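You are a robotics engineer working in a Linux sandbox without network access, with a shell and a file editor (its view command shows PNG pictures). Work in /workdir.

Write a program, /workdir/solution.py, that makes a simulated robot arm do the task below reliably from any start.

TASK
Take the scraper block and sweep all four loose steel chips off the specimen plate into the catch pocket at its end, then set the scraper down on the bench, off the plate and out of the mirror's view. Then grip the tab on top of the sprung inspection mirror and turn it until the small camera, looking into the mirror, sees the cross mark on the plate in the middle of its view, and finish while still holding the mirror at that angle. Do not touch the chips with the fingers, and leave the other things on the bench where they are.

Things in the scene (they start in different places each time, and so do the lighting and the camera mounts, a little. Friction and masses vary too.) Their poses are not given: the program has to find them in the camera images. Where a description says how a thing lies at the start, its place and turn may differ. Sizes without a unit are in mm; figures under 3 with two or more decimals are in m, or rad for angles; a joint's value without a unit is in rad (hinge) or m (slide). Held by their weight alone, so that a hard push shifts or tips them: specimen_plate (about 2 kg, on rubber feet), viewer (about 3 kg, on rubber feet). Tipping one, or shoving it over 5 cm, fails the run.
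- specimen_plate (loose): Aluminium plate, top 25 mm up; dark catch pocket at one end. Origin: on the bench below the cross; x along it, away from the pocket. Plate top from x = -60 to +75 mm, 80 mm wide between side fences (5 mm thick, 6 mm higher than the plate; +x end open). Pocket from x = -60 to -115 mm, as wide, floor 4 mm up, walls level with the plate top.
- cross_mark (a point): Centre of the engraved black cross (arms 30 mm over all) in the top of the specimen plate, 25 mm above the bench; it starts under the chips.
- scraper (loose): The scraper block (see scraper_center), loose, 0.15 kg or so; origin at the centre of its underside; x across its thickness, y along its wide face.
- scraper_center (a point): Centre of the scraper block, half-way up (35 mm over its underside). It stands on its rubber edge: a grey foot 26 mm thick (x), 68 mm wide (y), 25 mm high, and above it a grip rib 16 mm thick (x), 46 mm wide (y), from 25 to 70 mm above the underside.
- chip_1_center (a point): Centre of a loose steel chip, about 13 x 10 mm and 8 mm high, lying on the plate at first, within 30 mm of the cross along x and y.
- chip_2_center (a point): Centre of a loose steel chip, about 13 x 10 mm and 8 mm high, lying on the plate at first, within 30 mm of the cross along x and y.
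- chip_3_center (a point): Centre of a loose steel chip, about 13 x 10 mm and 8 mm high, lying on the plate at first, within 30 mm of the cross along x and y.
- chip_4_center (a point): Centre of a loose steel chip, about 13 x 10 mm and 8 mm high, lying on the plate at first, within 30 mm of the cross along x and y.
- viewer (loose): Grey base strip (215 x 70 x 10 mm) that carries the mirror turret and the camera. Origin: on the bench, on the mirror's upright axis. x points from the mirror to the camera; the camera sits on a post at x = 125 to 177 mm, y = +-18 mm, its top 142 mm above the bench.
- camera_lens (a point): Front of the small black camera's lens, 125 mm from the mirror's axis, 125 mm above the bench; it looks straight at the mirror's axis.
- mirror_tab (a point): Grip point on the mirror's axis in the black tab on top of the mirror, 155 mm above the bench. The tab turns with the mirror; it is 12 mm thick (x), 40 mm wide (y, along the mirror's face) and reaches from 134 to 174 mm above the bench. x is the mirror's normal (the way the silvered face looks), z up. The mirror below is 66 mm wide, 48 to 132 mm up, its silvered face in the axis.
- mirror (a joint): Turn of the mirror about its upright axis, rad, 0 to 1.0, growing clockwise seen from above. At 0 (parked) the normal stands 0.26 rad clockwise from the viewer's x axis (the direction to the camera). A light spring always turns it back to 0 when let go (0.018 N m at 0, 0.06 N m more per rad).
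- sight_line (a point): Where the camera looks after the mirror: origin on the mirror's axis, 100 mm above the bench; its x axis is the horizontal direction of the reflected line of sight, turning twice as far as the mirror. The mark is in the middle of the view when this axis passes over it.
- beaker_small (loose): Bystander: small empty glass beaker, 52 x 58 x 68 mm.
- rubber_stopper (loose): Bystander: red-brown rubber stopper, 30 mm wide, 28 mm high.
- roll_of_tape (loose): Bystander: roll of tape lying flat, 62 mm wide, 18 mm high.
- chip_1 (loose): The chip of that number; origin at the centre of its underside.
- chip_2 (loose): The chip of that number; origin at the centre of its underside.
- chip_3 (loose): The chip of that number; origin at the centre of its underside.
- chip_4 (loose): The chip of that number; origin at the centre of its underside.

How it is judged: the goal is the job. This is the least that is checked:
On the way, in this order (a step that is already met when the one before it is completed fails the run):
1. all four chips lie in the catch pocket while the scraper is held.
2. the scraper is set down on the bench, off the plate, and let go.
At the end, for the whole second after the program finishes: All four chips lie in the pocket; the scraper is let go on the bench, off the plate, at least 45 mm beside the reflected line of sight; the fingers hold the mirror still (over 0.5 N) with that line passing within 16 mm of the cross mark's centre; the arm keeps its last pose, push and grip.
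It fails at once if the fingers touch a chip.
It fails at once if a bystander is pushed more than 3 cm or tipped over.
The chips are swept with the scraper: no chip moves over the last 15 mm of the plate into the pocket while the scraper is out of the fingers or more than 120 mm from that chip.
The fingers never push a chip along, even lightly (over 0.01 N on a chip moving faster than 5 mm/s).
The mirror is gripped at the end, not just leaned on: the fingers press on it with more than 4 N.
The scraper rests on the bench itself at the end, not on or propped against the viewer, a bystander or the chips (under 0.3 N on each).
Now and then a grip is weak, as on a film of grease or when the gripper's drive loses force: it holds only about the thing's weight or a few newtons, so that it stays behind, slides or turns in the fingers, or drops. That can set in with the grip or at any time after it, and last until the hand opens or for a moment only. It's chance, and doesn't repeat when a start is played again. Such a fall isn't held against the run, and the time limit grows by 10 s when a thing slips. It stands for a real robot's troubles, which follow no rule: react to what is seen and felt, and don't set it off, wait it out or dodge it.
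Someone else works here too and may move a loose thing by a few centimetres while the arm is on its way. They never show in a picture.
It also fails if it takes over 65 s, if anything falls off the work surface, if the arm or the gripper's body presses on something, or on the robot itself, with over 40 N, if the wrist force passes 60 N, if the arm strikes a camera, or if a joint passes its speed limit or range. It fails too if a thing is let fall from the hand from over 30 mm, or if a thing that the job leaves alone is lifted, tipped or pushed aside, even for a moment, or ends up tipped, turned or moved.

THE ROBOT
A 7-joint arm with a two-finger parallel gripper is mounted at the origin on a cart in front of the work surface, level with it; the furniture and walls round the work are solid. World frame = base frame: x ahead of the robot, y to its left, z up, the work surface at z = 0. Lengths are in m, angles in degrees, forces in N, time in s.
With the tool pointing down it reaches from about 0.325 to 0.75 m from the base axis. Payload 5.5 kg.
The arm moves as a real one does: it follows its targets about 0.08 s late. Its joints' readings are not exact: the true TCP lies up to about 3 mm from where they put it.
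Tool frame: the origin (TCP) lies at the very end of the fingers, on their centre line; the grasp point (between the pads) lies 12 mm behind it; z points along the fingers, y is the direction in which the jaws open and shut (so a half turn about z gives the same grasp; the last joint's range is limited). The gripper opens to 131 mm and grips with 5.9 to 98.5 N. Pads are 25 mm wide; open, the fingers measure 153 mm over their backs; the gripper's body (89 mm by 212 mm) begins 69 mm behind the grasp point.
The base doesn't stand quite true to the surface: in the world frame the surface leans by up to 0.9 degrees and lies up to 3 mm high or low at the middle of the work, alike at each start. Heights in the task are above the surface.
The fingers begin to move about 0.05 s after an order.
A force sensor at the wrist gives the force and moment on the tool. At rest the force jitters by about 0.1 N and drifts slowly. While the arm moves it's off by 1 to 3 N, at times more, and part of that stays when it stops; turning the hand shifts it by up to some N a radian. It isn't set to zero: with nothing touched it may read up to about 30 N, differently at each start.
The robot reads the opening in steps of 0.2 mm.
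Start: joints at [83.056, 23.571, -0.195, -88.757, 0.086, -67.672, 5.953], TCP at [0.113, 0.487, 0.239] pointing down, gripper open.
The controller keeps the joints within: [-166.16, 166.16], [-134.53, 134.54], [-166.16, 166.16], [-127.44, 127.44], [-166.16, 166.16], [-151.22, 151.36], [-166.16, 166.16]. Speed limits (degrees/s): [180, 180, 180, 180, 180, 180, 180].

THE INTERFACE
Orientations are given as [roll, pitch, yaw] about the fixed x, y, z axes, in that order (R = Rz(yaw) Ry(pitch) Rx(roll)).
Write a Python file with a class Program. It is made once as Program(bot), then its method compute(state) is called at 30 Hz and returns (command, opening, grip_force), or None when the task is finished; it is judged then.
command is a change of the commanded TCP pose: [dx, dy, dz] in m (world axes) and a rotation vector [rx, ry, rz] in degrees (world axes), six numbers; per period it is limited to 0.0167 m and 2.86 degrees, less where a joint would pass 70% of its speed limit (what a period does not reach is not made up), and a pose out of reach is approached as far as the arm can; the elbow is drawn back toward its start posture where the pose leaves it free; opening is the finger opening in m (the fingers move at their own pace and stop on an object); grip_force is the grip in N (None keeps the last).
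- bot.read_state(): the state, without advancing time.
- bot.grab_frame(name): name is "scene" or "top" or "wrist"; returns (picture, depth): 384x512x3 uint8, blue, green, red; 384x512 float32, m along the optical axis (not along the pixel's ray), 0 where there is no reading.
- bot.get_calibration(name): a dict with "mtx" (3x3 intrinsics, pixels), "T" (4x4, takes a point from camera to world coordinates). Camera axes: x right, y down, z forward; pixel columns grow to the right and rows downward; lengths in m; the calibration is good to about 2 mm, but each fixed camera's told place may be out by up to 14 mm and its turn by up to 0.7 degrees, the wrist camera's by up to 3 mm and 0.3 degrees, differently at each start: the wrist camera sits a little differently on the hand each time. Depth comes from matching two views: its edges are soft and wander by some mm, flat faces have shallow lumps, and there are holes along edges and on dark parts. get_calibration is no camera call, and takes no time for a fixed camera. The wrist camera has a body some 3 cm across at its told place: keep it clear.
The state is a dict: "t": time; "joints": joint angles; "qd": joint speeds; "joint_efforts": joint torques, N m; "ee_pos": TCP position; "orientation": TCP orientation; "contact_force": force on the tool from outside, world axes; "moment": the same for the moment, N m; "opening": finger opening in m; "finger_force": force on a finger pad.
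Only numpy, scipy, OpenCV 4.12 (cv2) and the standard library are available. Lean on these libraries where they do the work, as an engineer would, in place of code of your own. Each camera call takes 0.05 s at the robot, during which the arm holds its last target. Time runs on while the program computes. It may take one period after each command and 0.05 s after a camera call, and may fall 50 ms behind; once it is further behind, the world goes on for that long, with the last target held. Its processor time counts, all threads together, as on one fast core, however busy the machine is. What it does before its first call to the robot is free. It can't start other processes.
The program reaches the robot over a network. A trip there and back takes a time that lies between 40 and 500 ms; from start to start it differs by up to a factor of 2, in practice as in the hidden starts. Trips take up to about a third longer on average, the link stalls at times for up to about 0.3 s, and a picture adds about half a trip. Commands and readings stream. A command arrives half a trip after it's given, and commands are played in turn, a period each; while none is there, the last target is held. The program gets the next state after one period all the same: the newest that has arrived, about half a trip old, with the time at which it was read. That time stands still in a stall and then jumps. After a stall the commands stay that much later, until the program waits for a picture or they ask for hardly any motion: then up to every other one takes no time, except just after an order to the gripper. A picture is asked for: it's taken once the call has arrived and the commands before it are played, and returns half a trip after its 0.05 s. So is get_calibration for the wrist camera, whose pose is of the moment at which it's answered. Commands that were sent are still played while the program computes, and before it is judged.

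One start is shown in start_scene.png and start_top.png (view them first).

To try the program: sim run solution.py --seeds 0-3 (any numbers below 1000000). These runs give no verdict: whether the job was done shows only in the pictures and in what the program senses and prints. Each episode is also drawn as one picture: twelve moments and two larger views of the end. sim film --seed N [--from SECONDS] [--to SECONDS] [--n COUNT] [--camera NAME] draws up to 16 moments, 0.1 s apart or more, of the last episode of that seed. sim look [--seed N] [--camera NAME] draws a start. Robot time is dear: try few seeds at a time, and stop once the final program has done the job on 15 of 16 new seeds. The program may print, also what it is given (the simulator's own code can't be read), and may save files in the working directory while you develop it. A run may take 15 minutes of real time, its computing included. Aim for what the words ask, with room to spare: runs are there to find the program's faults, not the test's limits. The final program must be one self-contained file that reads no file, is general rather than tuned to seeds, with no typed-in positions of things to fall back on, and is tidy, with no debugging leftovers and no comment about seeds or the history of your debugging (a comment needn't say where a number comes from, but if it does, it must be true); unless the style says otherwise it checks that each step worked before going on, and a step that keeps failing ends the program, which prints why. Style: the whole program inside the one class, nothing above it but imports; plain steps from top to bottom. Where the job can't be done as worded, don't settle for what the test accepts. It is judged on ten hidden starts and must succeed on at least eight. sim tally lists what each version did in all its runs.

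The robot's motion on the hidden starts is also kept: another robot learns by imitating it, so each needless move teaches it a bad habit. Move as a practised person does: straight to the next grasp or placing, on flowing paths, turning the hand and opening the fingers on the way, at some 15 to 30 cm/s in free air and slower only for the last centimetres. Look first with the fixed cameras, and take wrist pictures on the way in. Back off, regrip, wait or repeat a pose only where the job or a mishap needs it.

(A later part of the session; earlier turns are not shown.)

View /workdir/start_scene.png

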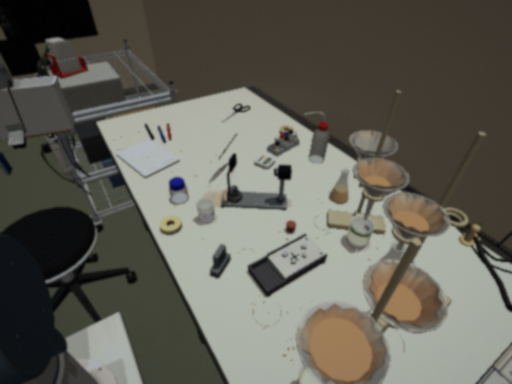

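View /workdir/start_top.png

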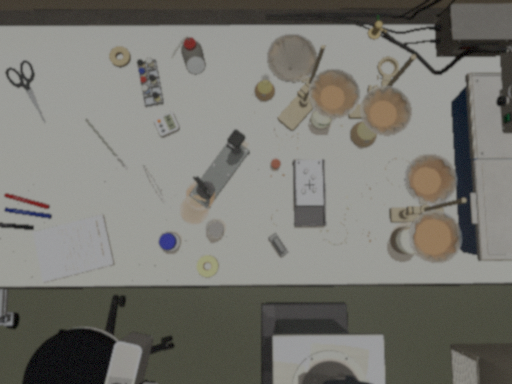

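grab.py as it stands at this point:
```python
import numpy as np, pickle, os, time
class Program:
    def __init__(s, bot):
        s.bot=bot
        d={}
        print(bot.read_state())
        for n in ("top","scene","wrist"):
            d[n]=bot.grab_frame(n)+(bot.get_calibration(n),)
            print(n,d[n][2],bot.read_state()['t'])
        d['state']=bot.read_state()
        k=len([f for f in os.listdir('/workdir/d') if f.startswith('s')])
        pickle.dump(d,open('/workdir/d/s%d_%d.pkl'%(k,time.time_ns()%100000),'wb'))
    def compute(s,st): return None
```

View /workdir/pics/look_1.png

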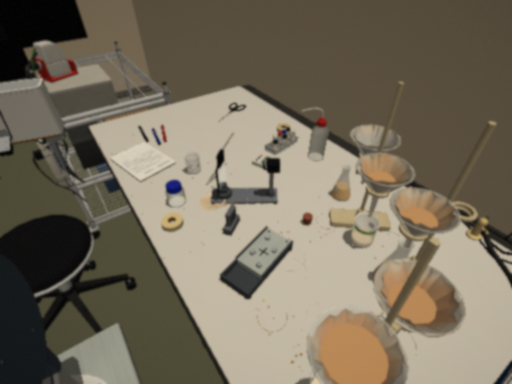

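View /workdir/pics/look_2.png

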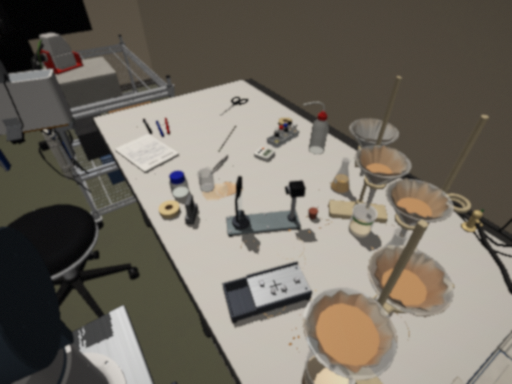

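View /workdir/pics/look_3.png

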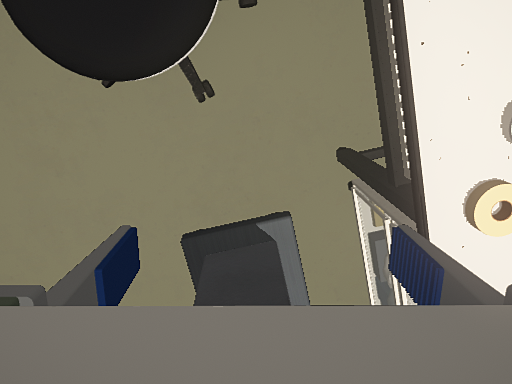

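```bash
cd /workdir; sed -i '/print/d' grab.py; for s in 1 2 3 4 5 6 7 8 9 10 11; do sim run grab.py --seeds $s | head -1; done; ls d
cat > viz.py <<'E'
import numpy as np, cv2, pickle, glob
def load(k): return pickle.load(open(glob.glob('/workdir/d/s%d_*.pkl'%k)[0],'rb'))
def cloud(f):
    im,D,c=f; K=c['mtx'];T=c['T']
    v,u=np.mgrid[:384,:512]
    P=np.stack([(u-K[0,2])/K[0,0]*D,(v-K[1,2])/K[1,1]*D,D],-1)
    return P@T[:3,:3].T+T[:3,3]
def hcol(z,D,lo=-.02,hi=.18):
    h=cv2.applyColorMap(np.clip((z-lo)/(hi-lo)*255,0,255).astype(np.uint8),cv2.COLORMAP_TURBO); h[D==0]=0; return h
if __name__=='__main__':
    for a in range(2):
        rows=[]
        for k in range(6*a,6*a+6):
            d=load(k); f=d['top']; z=cloud(f)[...,2]
            sl=np.s_[100:300,140:400]
            rows.append(np.vstack([cv2.resize(x[sl],None,fx=2,fy=2,interpolation=cv2.INTER_CUBIC if i==0 else 0) for i,x in enumerate((f[0],hcol(z,f[1])))]))
        cv2.imwrite('t%d.png'%a,np.vstack([np.hstack(rows[:3]),np.hstack(rows[3:])]))
E
python3 viz.py
```

View /workdir/t0.png

View /workdir/t1.png

```text
seed 1: ran (1.71 s)
seed 2: ran (1.82 s)
seed 3: ran (1.72 s)
seed 4: ran (1.71 s)
seed 5: ran (1.88 s)
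seed 6: ran (1.77 s)
seed 7: ran (1.72 s)
seed 8: ran (1.7 s)
seed 9: ran (1.71 s)
seed 10: ran (1.69 s)
seed 11: ran (1.9 s)
s0_27035.pkl
s10_29404.pkl
s11_68187.pkl
s1_5210.pkl
s2_55221.pkl
s3_31015.pkl
s4_55421.pkl
s5_59111.pkl
s6_91406.pkl
s7_35091.pkl
s8_15800.pkl
s9_9499.pkl
```

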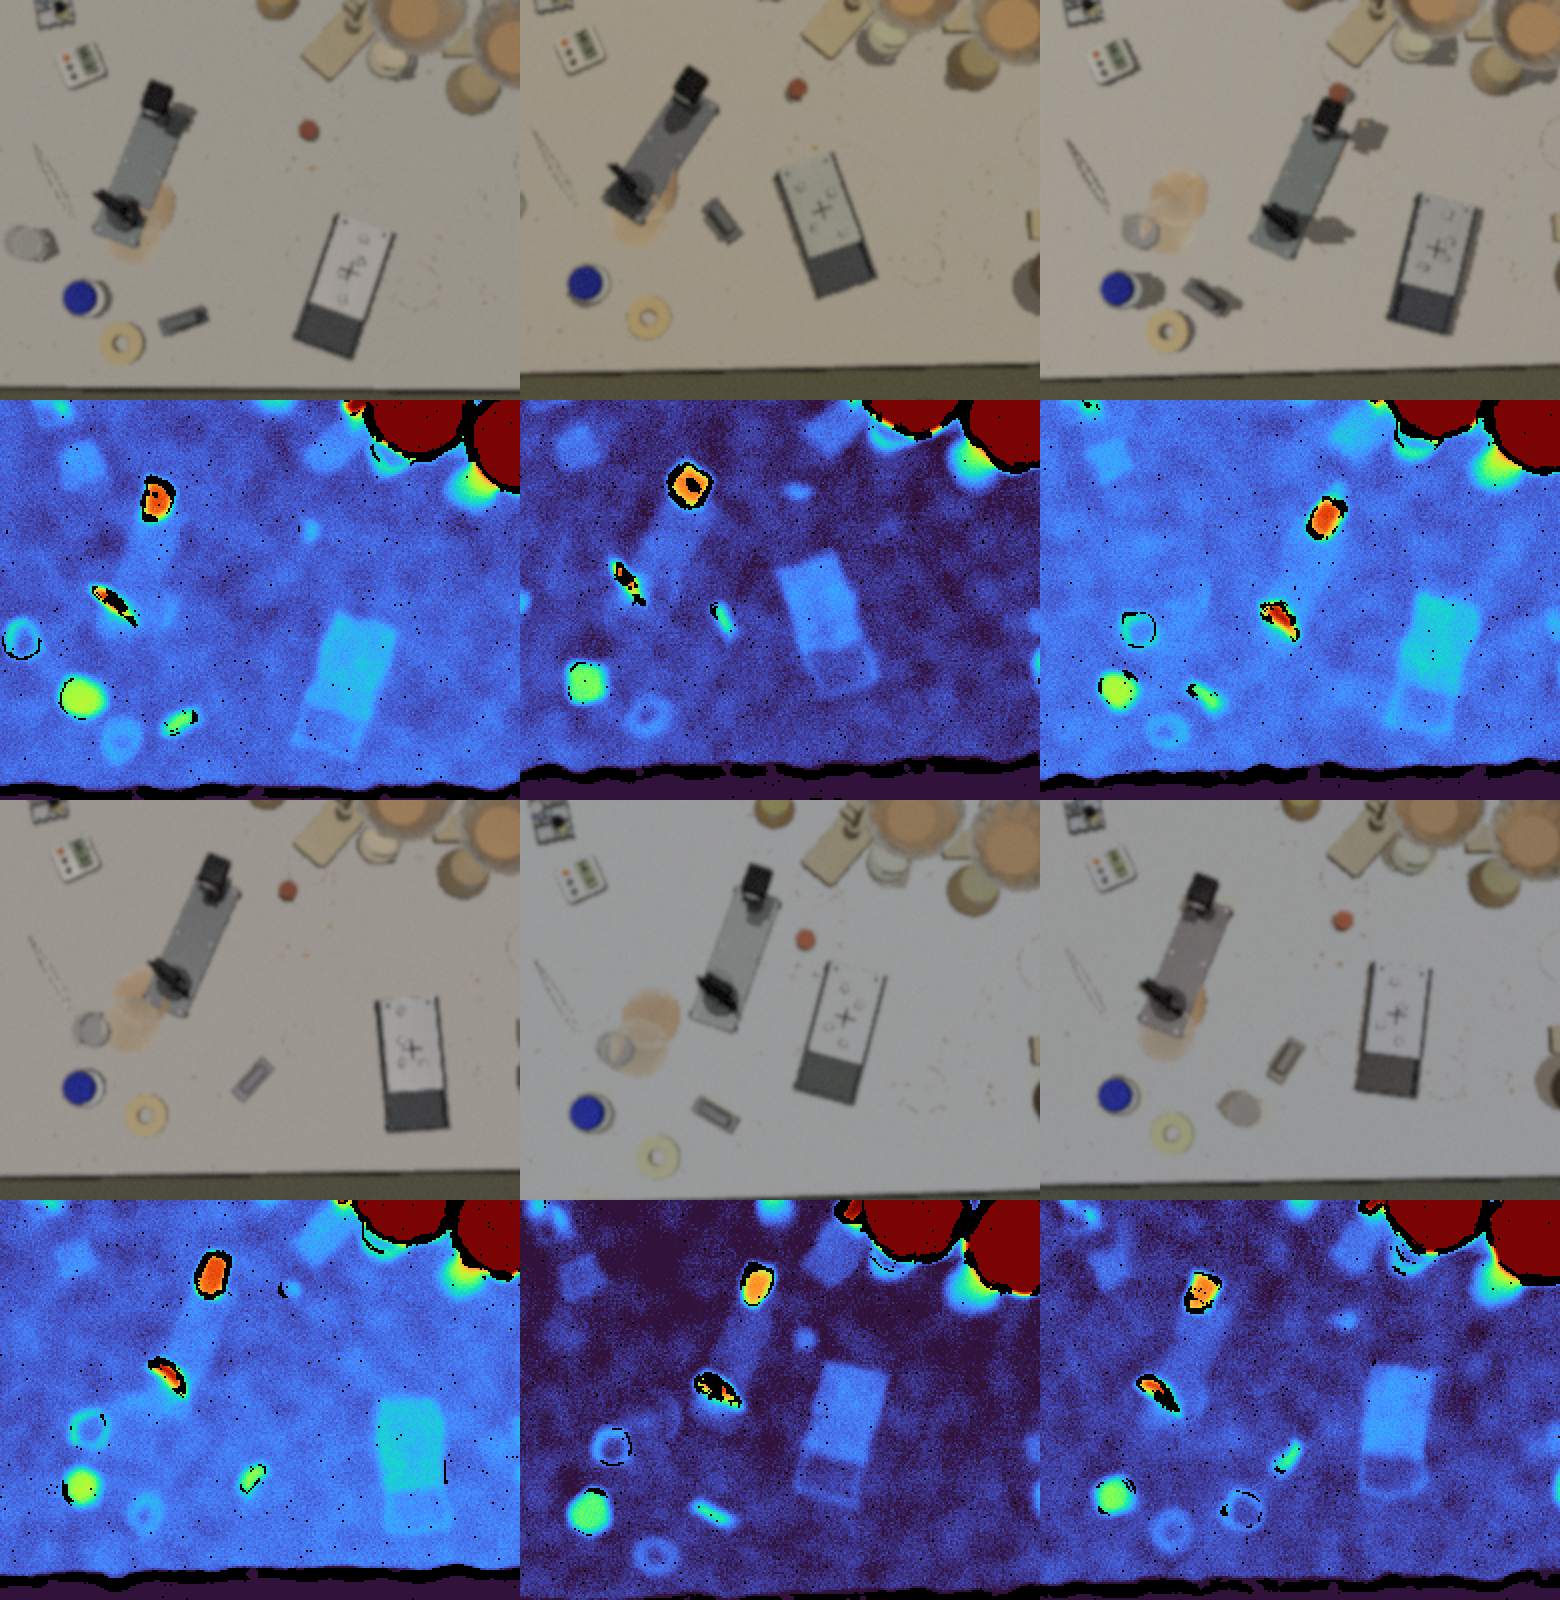

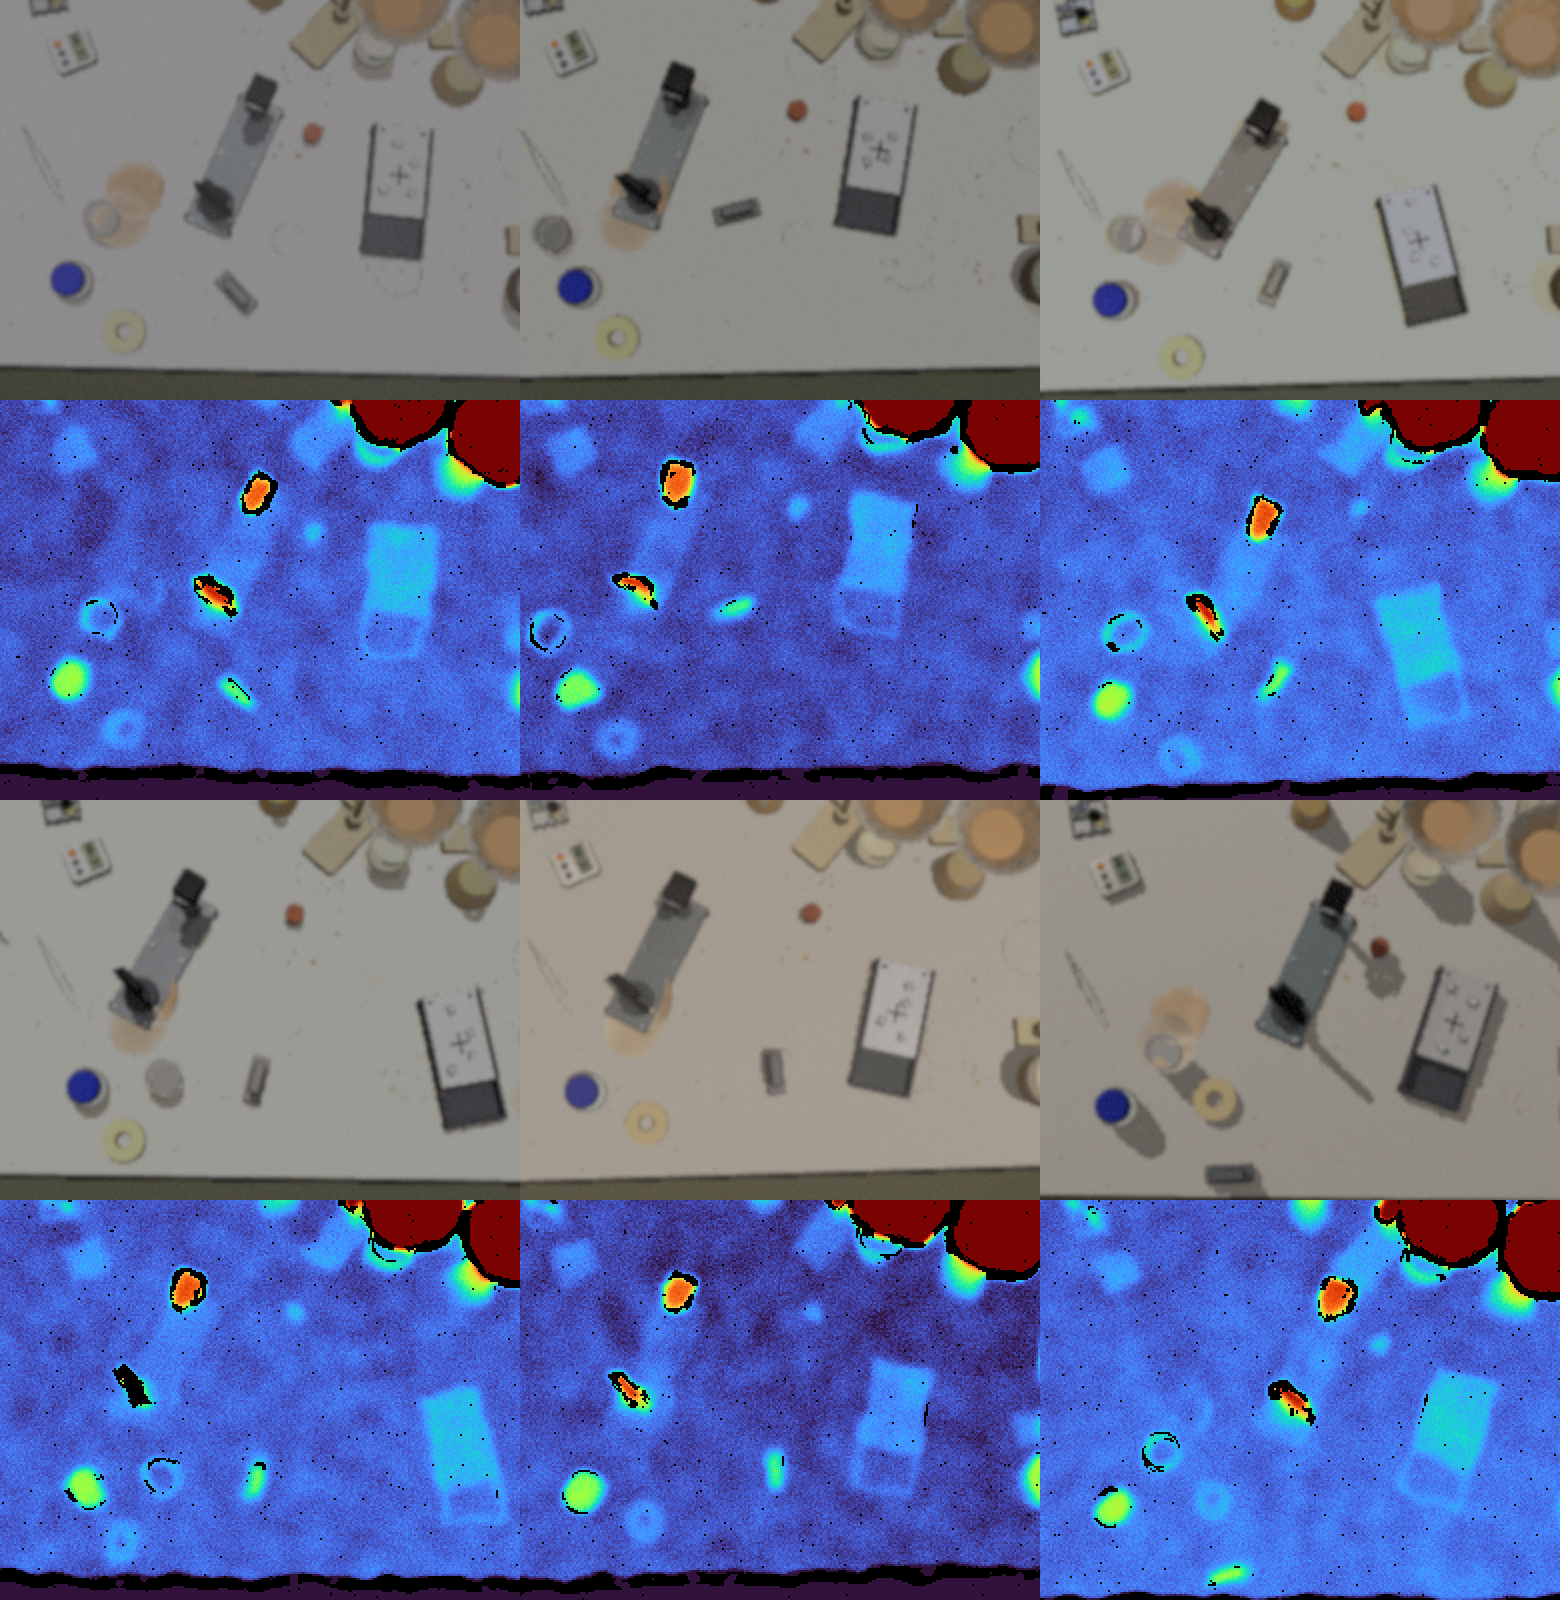

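```bash
cd /workdir; cat > m.py <<'E'
from viz import *
out=[]
for k,cam in ((1,'top'),(1,'scene'),(9,'top'),(11,'top')):
    d=load(k); f=d[cam]; P=cloud(f); ok=f[1]>0
    p=P[ok]; c=f[0][ok]; o=np.argsort(p[:,2]); p=p[o]; c=c[o]
    r=.004; i=((1.0-p[:,0])/r).astype(int); j=((.7-p[:,1])/r).astype(int); m=(i>=0)&(i<200)&(j>=0)&(j<275)
    H=np.zeros((200,275)); V=H.copy(); H[i[m],j[m]]=p[m,2]; V[i[m],j[m]]=1
    im=cv2.resize(hcol(H,V,-.02,.5),None,fx=3,fy=3,interpolation=0)
    for x in np.arange(.2,1.01,.1):
        y=int((1-x)/r*3); cv2.line(im,(0,y),(900,y),(255,255,255)); cv2.putText(im,'%.1f'%x,(0,y),0,.5,(255,255,255))
    for x in np.arange(-.4,.71,.1):
        y=int((.7-x)/r*3); cv2.line(im,(y,0),(y,900),(255,255,255)); cv2.putText(im,'%.1f'%x,(y,12),0,.5,(255,255,255))
    out.append(im)
cv2.imwrite('t0.png',np.vstack([np.hstack(out[:2]),np.hstack(out[2:])]))
for k in range(12):
    d=load(k); print(d['state']['t'], d['top'][2]['T'][:3,3].round(3))
E
python3 m.py
```

View /workdir/t0.png

```text
0.3917 [0.409 0.247 1.419]
0.3917 [0.399 0.239 1.408]
0.5 [0.393 0.228 1.446]
0.4 [0.407 0.228 1.439]
0.3833 [0.403 0.236 1.401]
0.5583 [0.38  0.235 1.434]
0.4417 [0.385 0.218 1.44 ]
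0.4 [0.398 0.244 1.407]
0.3833 [0.379 0.238 1.433]
0.3917 [0.383 0.235 1.436]
0.375 [0.393 0.227 1.44 ]
0.5667 [0.377 0.234 1.409]
```

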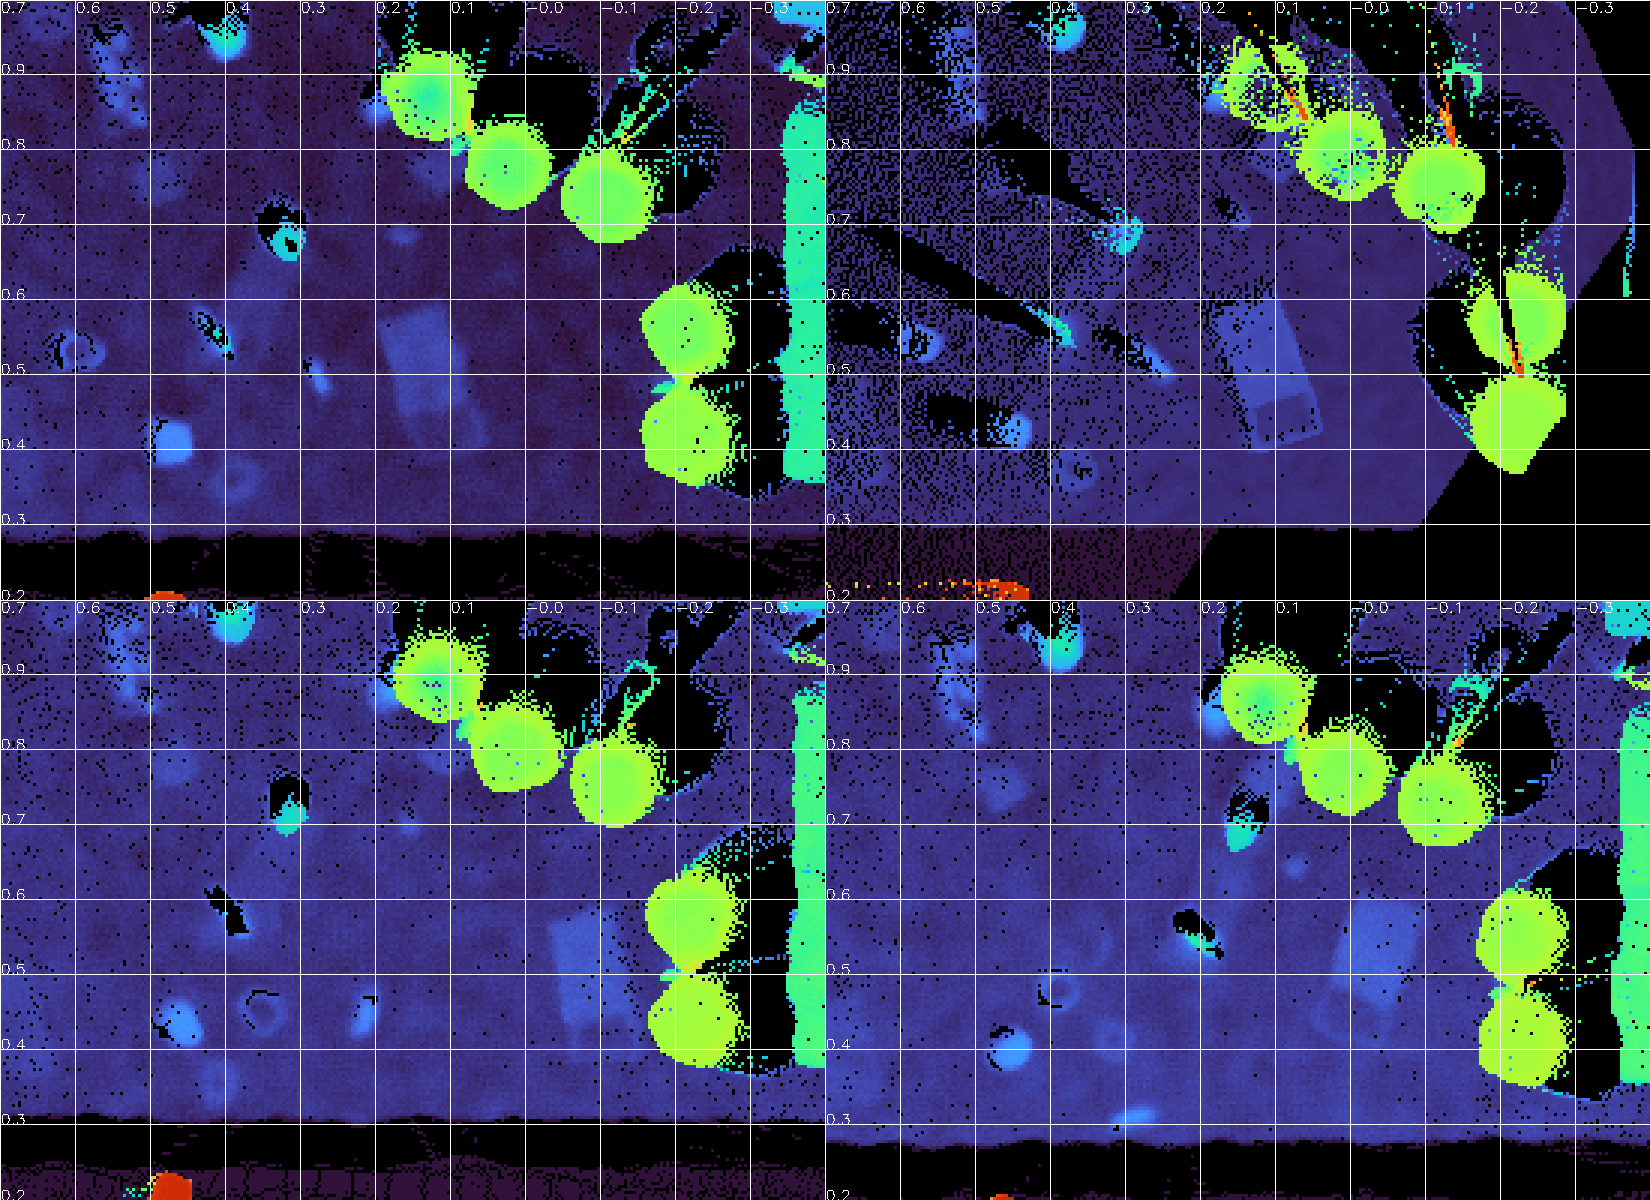

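```bash
cd /workdir; cat > probe.py <<'E'
import numpy as np, pickle
from scipy.spatial.transform import Rotation as R
class Program:
    def __init__(s, bot):
        s.bot=bot; s.g=s.run(); s.log=[]; s.fr=[]; s.op=0.06
    def compute(s,st):
        s.st=st
        c=next(s.g,None)
        s.log.append((st,s.p.copy(),s.y))
        if c is None: pickle.dump((s.log,s.fr),open('/workdir/d/probe.pkl','wb')); return None
        return c,s.op,20
    def go(s,p,y,v=.2):
        p0=s.p.copy();y0=s.y;p=np.array(p); n=int(30*max(np.linalg.norm(p-p0)/v,abs(y-y0)/45,.4)*1.2)
        for k in range(1,n+1):
            u=(1-np.cos(np.pi*k/n))/2; q=p0+(p-p0)*u; w=y0+(y-y0)*u
            c=np.r_[q-s.p,0,0,w-s.y]; s.p=q;s.y=w; yield c
    def pic(s,scene=False):
        t=s.st['t']
        f=s.bot.grab_frame('wrist'); st=s.bot.read_state(); c=s.bot.get_calibration('wrist')
        d=dict(wrist=f+(c,),st=st,st2=s.bot.read_state(),p=s.p.copy(),y=s.y)
        if scene: d['scene']=s.bot.grab_frame('scene')+(s.bot.get_calibration('scene'),); d['top']=s.bot.grab_frame('top')+(s.bot.get_calibration('top'),)
        s.fr.append(d)
        print(t,st['t'],d['st2']['t'],(st['ee_pos']-s.p).round(4),(d['st2']['ee_pos']-s.p).round(4),st['orientation'].round(2),s.y)
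    def run(s):
        s.p=s.st['ee_pos'].copy(); s.y=s.st['orientation'][2]
        s.pic()
        yield from s.go([.505,.27,.2],35); s.pic()
        yield from s.go([.505,.27,.12],35); s.pic(1)
        yield from s.go([.53,.14,.13],110); s.pic(1)
        yield from s.go([.56,.145,.10],110); s.pic(1)
        yield from s.go([.46,.11,.10],110); s.pic()
        yield from s.go([.46,.2,.24],90)
        yield from s.go([.56,.41,.23],40); s.pic(1)
        s.op=.035
        yield from s.go([.56,.41,.195],40); s.pic()
        for i in range(10): yield np.zeros(6)
E
sim run probe.py --seeds 1
cat > m.py <<'E'
from viz import *
from scipy.spatial.transform import Rotation as R
log,fr=pickle.load(open('d/probe.pkl','rb'))
rows=[]
for d in fr:
    f=d['wrist']; rows.append(np.hstack([f[0],hcol(cloud(f)[...,2],f[1],-.01,.18 if len(rows)>5 else .08)]))
    st=d['st2'];T=np.eye(4);T[:3,:3]=R.from_euler('xyz',st['orientation'],degrees=True).as_matrix();T[:3,3]=st['ee_pos']
    X=np.linalg.inv(T)@f[2]['T']; print(X[:3,3].round(4),R.from_matrix(X[:3,:3]).as_euler('xyz',degrees=True).round(2))
cv2.imwrite('t0.png',np.hstack([np.vstack(rows[:4]),np.vstack(rows[4:])]))
s=[cv2.resize(d['scene'][0],None,fx=1.6,fy=1.6) for d in fr if 'scene' in d]
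cv2.imwrite('t1.png',np.vstack([np.hstack(s[:2]),np.hstack(s[2:])]))
for st,p,y in log[::8]: print(round(st['t'],2),p.round(3),((st['ee_pos']-p)*1000).round(1),st['orientation'].round(2),round(y,1),st['contact_force'].round(1),round(st['opening'],4))
E
python3 m.py
```

View /workdir/t0.png

View /workdir/t1.png

```text
seed 1: ran (13.11 s)
  peaks (forces smoothed over 0.04 s; joint_speed as a share of its limit): {'wrist_N': 2.93, 'joint_speed': 0.4}
  printed:
    0.0 0.0917 0.15 [ 0.0001 -0.      0.    ] [0. 0. 0.] [-179.95    0.4    76.93] 76.94396186569138
    2.8167 2.9917 3.0417 [0.0015 0.0029 0.0023] [0.0013 0.0032 0.0021] [-179.99    0.     34.94] 35.0
    3.5083 3.6417 3.7 [0.0006 0.0037 0.0014] [0.0019 0.004  0.0024] [-179.95    0.25   35.01] 35.0
    5.9333 6.0667 6.125 [0.0019 0.0031 0.0027] [0.002  0.0028 0.0027] [1.7996e+02 4.0000e-02 1.0996e+02] 110.0
    6.825 6.9583 7.0167 [-0.0004  0.005  -0.0001] [0.0002 0.0052 0.0007] [-1.7974e+02 -1.3000e-01  1.1005e+02] 110.0
    7.8917 8.0167 8.0667 [0.0052 0.0008 0.005 ] [0.0049 0.0016 0.0045] [179.69   0.21 109.83] 110.0
    10.4 10.525 10.5667 [0.0009 0.0025 0.0014] [0.0008 0.0028 0.0019] [-1.799e+02  9.000e-02  3.998e+01] 40.0
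    11.2583 11.375 11.425 [-0.      0.0042  0.0016] [0.0007 0.004  0.0019] [-1.7989e+02  1.4000e-01  4.0090e+01] 40.0
seed 1 drawn, picture: /workdir/pics/film_13_1.png
1 run
[ 0.0792 -0.0101 -0.1807] [-1.519e+01  5.000e-02  8.997e+01]
[ 0.0792 -0.01   -0.1807] [-1.518e+01  6.000e-02  8.997e+01]
[ 0.0789 -0.0102 -0.1801] [-1.526e+01  4.000e-02  8.997e+01]
[ 0.0793 -0.0101 -0.1807] [-1.519e+01  6.000e-02  8.997e+01]
[ 0.0792 -0.0101 -0.1807] [-1.519e+01  5.000e-02  8.997e+01]
[ 0.0791 -0.0101 -0.1807] [-1.520e+01  5.000e-02  8.998e+01]
[ 0.0792 -0.01   -0.1805] [-1.520e+01  5.000e-02  8.996e+01]
[ 0.0792 -0.0101 -0.1807] [-1.519e+01  5.000e-02  8.997e+01]
0.0 [0.112 0.484 0.236] [-0.2  0.1  0. ] [-179.94    0.4    76.94] 76.9 [ 0.6 -4.5 -2. ] 0.1312
0.42 [0.124 0.477 0.235] [-11.4   6.6   1.5] [-179.93    0.35   76.87] 75.6 [-0.  -3.8 -1.8] 0.1018
0.69 [0.154 0.461 0.232] [-18.   13.9   4.4] [ 1.7998e+02 -1.0000e-02  7.4520e+01] 72.4 [ 0.4 -3.9 -3.3] 0.0606
0.96 [0.199 0.436 0.228] [-25.6  18.    5.1] [ 1.7999e+02 -1.0000e-02  7.0490e+01] 67.6 [ 1.6 -4.5 -3.1] 0.0601
1.22 [0.255 0.406 0.223] [-32.6  22.6   8.9] [-179.96   -0.38   65.29] 61.7 [ 0.  -4.3 -2.2] 0.0601
1.47 [0.316 0.373 0.217] [-40.4  23.    8. ] [-1.7996e+02 -7.0000e-02  5.9410e+01] 55.1 [ 0.9 -3.1 -3.7] 0.0601
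1.76 [0.376 0.34  0.212] [-41.2  24.7   8.3] [-179.95   -0.23   53.11] 48.7 [-1.  -5.3 -2.1] 0.0601
2.02 [0.43  0.311 0.207] [-34.7  21.1   7.7] [179.98  -0.3   46.66] 43.0 [-0.5 -4.7 -2.8] 0.0601
2.29 [0.472 0.288 0.203] [-24.6  13.    7.2] [179.86  -0.28  40.87] 38.5 [ 1.7 -4.2 -0.8] 0.0601
2.56 [0.498 0.274 0.201] [-14.1   7.8   5.7] [-179.97   -0.22   37.02] 35.8 [ 0.3 -4.1 -3.1] 0.0601
2.82 [0.505 0.27  0.199] [-2.   4.1  3.8] [-1.7998e+02 -3.0000e-02  3.5240e+01] 35.0 [-0.4 -5.1 -1.2] 0.0601
3.3 [0.505 0.27  0.143] [ 4.7  5.7 46.5] [179.96  -0.56  35.04] 35.0 [-0.  -3.6 -1.4] 0.0601
4.01 [0.505 0.269 0.12 ] [1.2 4.3 1.4] [-1.7997e+02  9.0000e-02  3.4970e+01] 35.5 [-0.5 -4.2 -2.3] 0.0601
4.28 [0.507 0.26  0.121] [ 0.  10.1  1.1] [1.7999e+02 8.0000e-02 3.6950e+01] 41.0 [ 0.5 -4.1 -2.1] 0.0601
4.55 [0.511 0.24  0.122] [-0.7 14.8  1.2] [1.7999e+02 4.0000e-02 4.5100e+01] 52.1 [ 1.9 -4.3 -0.9] 0.0601
4.82 [0.516 0.215 0.124] [-1.1 17.7  1.1] [1.7998e+02 3.0000e-02 5.7820e+01] 66.6 [ 0.1 -4.4 -2.3] 0.0601
5.08 [0.521 0.188 0.126] [-1.2 18.7  1.2] [1.7997e+02 3.0000e-02 7.2560e+01] 82.2 [-0.3 -3.9 -2.1] 0.0601
5.35 [0.525 0.164 0.128] [-0.6 15.2  1.6] [1.7997e+02 4.0000e-02 8.8150e+01] 96.1 [ 0.5 -6.  -1.7] 0.0601
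5.61 [0.529 0.147 0.129] [ 0.3 11.   2.1] [1.7997e+02 5.0000e-02 1.0020e+02] 105.9 [ 1.  -3.2 -2.4] 0.0601
5.88 [0.53 0.14 0.13] [1.5 4.6 2.6] [1.7997e+02 5.0000e-02 1.0787e+02] 109.9 [ 1.  -4.1 -2. ] 0.0601
6.56 [0.545 0.142 0.115] [-11.9   0.5  17.9] [1.7988e+02 6.0000e-02 1.0998e+02] 110.0 [-0.3 -3.6 -0.7] 0.0601
6.83 [0.559 0.145 0.1  ] [-4.8  4.   6.6] [-1.7985e+02 -1.1000e-01  1.0998e+02] 110.0 [ 1.3 -3.5 -4. ] 0.0601
7.52 [0.514 0.129 0.1  ] [40.9 11.8  2.3] [179.73   0.24 109.84] 110.0 [ 2.5 -4.4 -1.2] 0.0601
7.79 [0.463 0.111 0.1  ] [30.5  8.8  4.1] [179.74   0.24 109.84] 110.0 [-1.  -5.5  0.2] 0.0601
8.23 [0.46  0.119 0.114] [ 3.7 -5.8 -9.9] [1.7974e+02 5.0000e-02 1.0981e+02] 108.0 [ 1.9 -3.3 -3.1] 0.0601
8.5 [0.46  0.153 0.166] [ -0.3 -19.5 -33.2] [-1.7967e+02  7.0000e-02  1.0518e+02] 100.5 [ 1.4 -4.3 -3.5] 0.0601
8.76 [0.46  0.188 0.221] [  0.4 -17.3 -30.7] [-1.7986e+02  8.0000e-02  9.7340e+01] 92.7 [ 2.7 -4.3 -2.3] 0.0601
9.03 [0.46 0.2  0.24] [ 0.9 -1.1 -4.4] [-1.800e+02  6.000e-02  9.099e+01] 89.9 [ 1.1 -4.5 -1.9] 0.0601
9.3 [0.471 0.224 0.239] [ -6.6 -16.6   6.2] [ 1.7971e+02 -9.0000e-02  8.8220e+01] 84.3 [ 1.6 -4.1 -0.6] 0.0601
9.57 [0.497 0.277 0.236] [-14.3 -32.9   7.1] [179.88  -0.28  78.91] 71.6 [ 0.7 -3.7 -0.7] 0.0601
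9.83 [0.527 0.34  0.233] [-16.1 -35.4   6.7] [-179.98   -0.23   64.82] 56.5 [ 1.4 -5.4 -0.9] 0.0601
10.1 [0.551 0.391 0.231] [-11.5 -24.7   5. ] [-1.799e+02 -1.000e-01  5.063e+01] 44.6 [ 2.9 -4.4 -2. ] 0.0601
10.36 [0.56 0.41 0.23] [-2.6 -5.1  2.4] [-1.7986e+02  3.0000e-02  4.1690e+01] 40.0 [ 1.4 -4.5 -1.1] 0.0601
11.02 [0.56  0.41  0.209] [ 1.8  5.1 21.8] [179.99  -0.23  40.03] 40.0 [-0.  -4.7 -0.1] 0.0403
11.46 [0.56  0.41  0.195] [1.1 4.  2.3] [-1.7991e+02  1.0000e-02  4.0010e+01] 40.0 [ 0.6 -4.9 -1.4] 0.035
11.73 [0.56  0.41  0.195] [2.7 0.4 1. ] [1.7982e+02 1.6000e-01 3.9730e+01] 40.0 [ 0.3 -5.6 -2.2] 0.035
```

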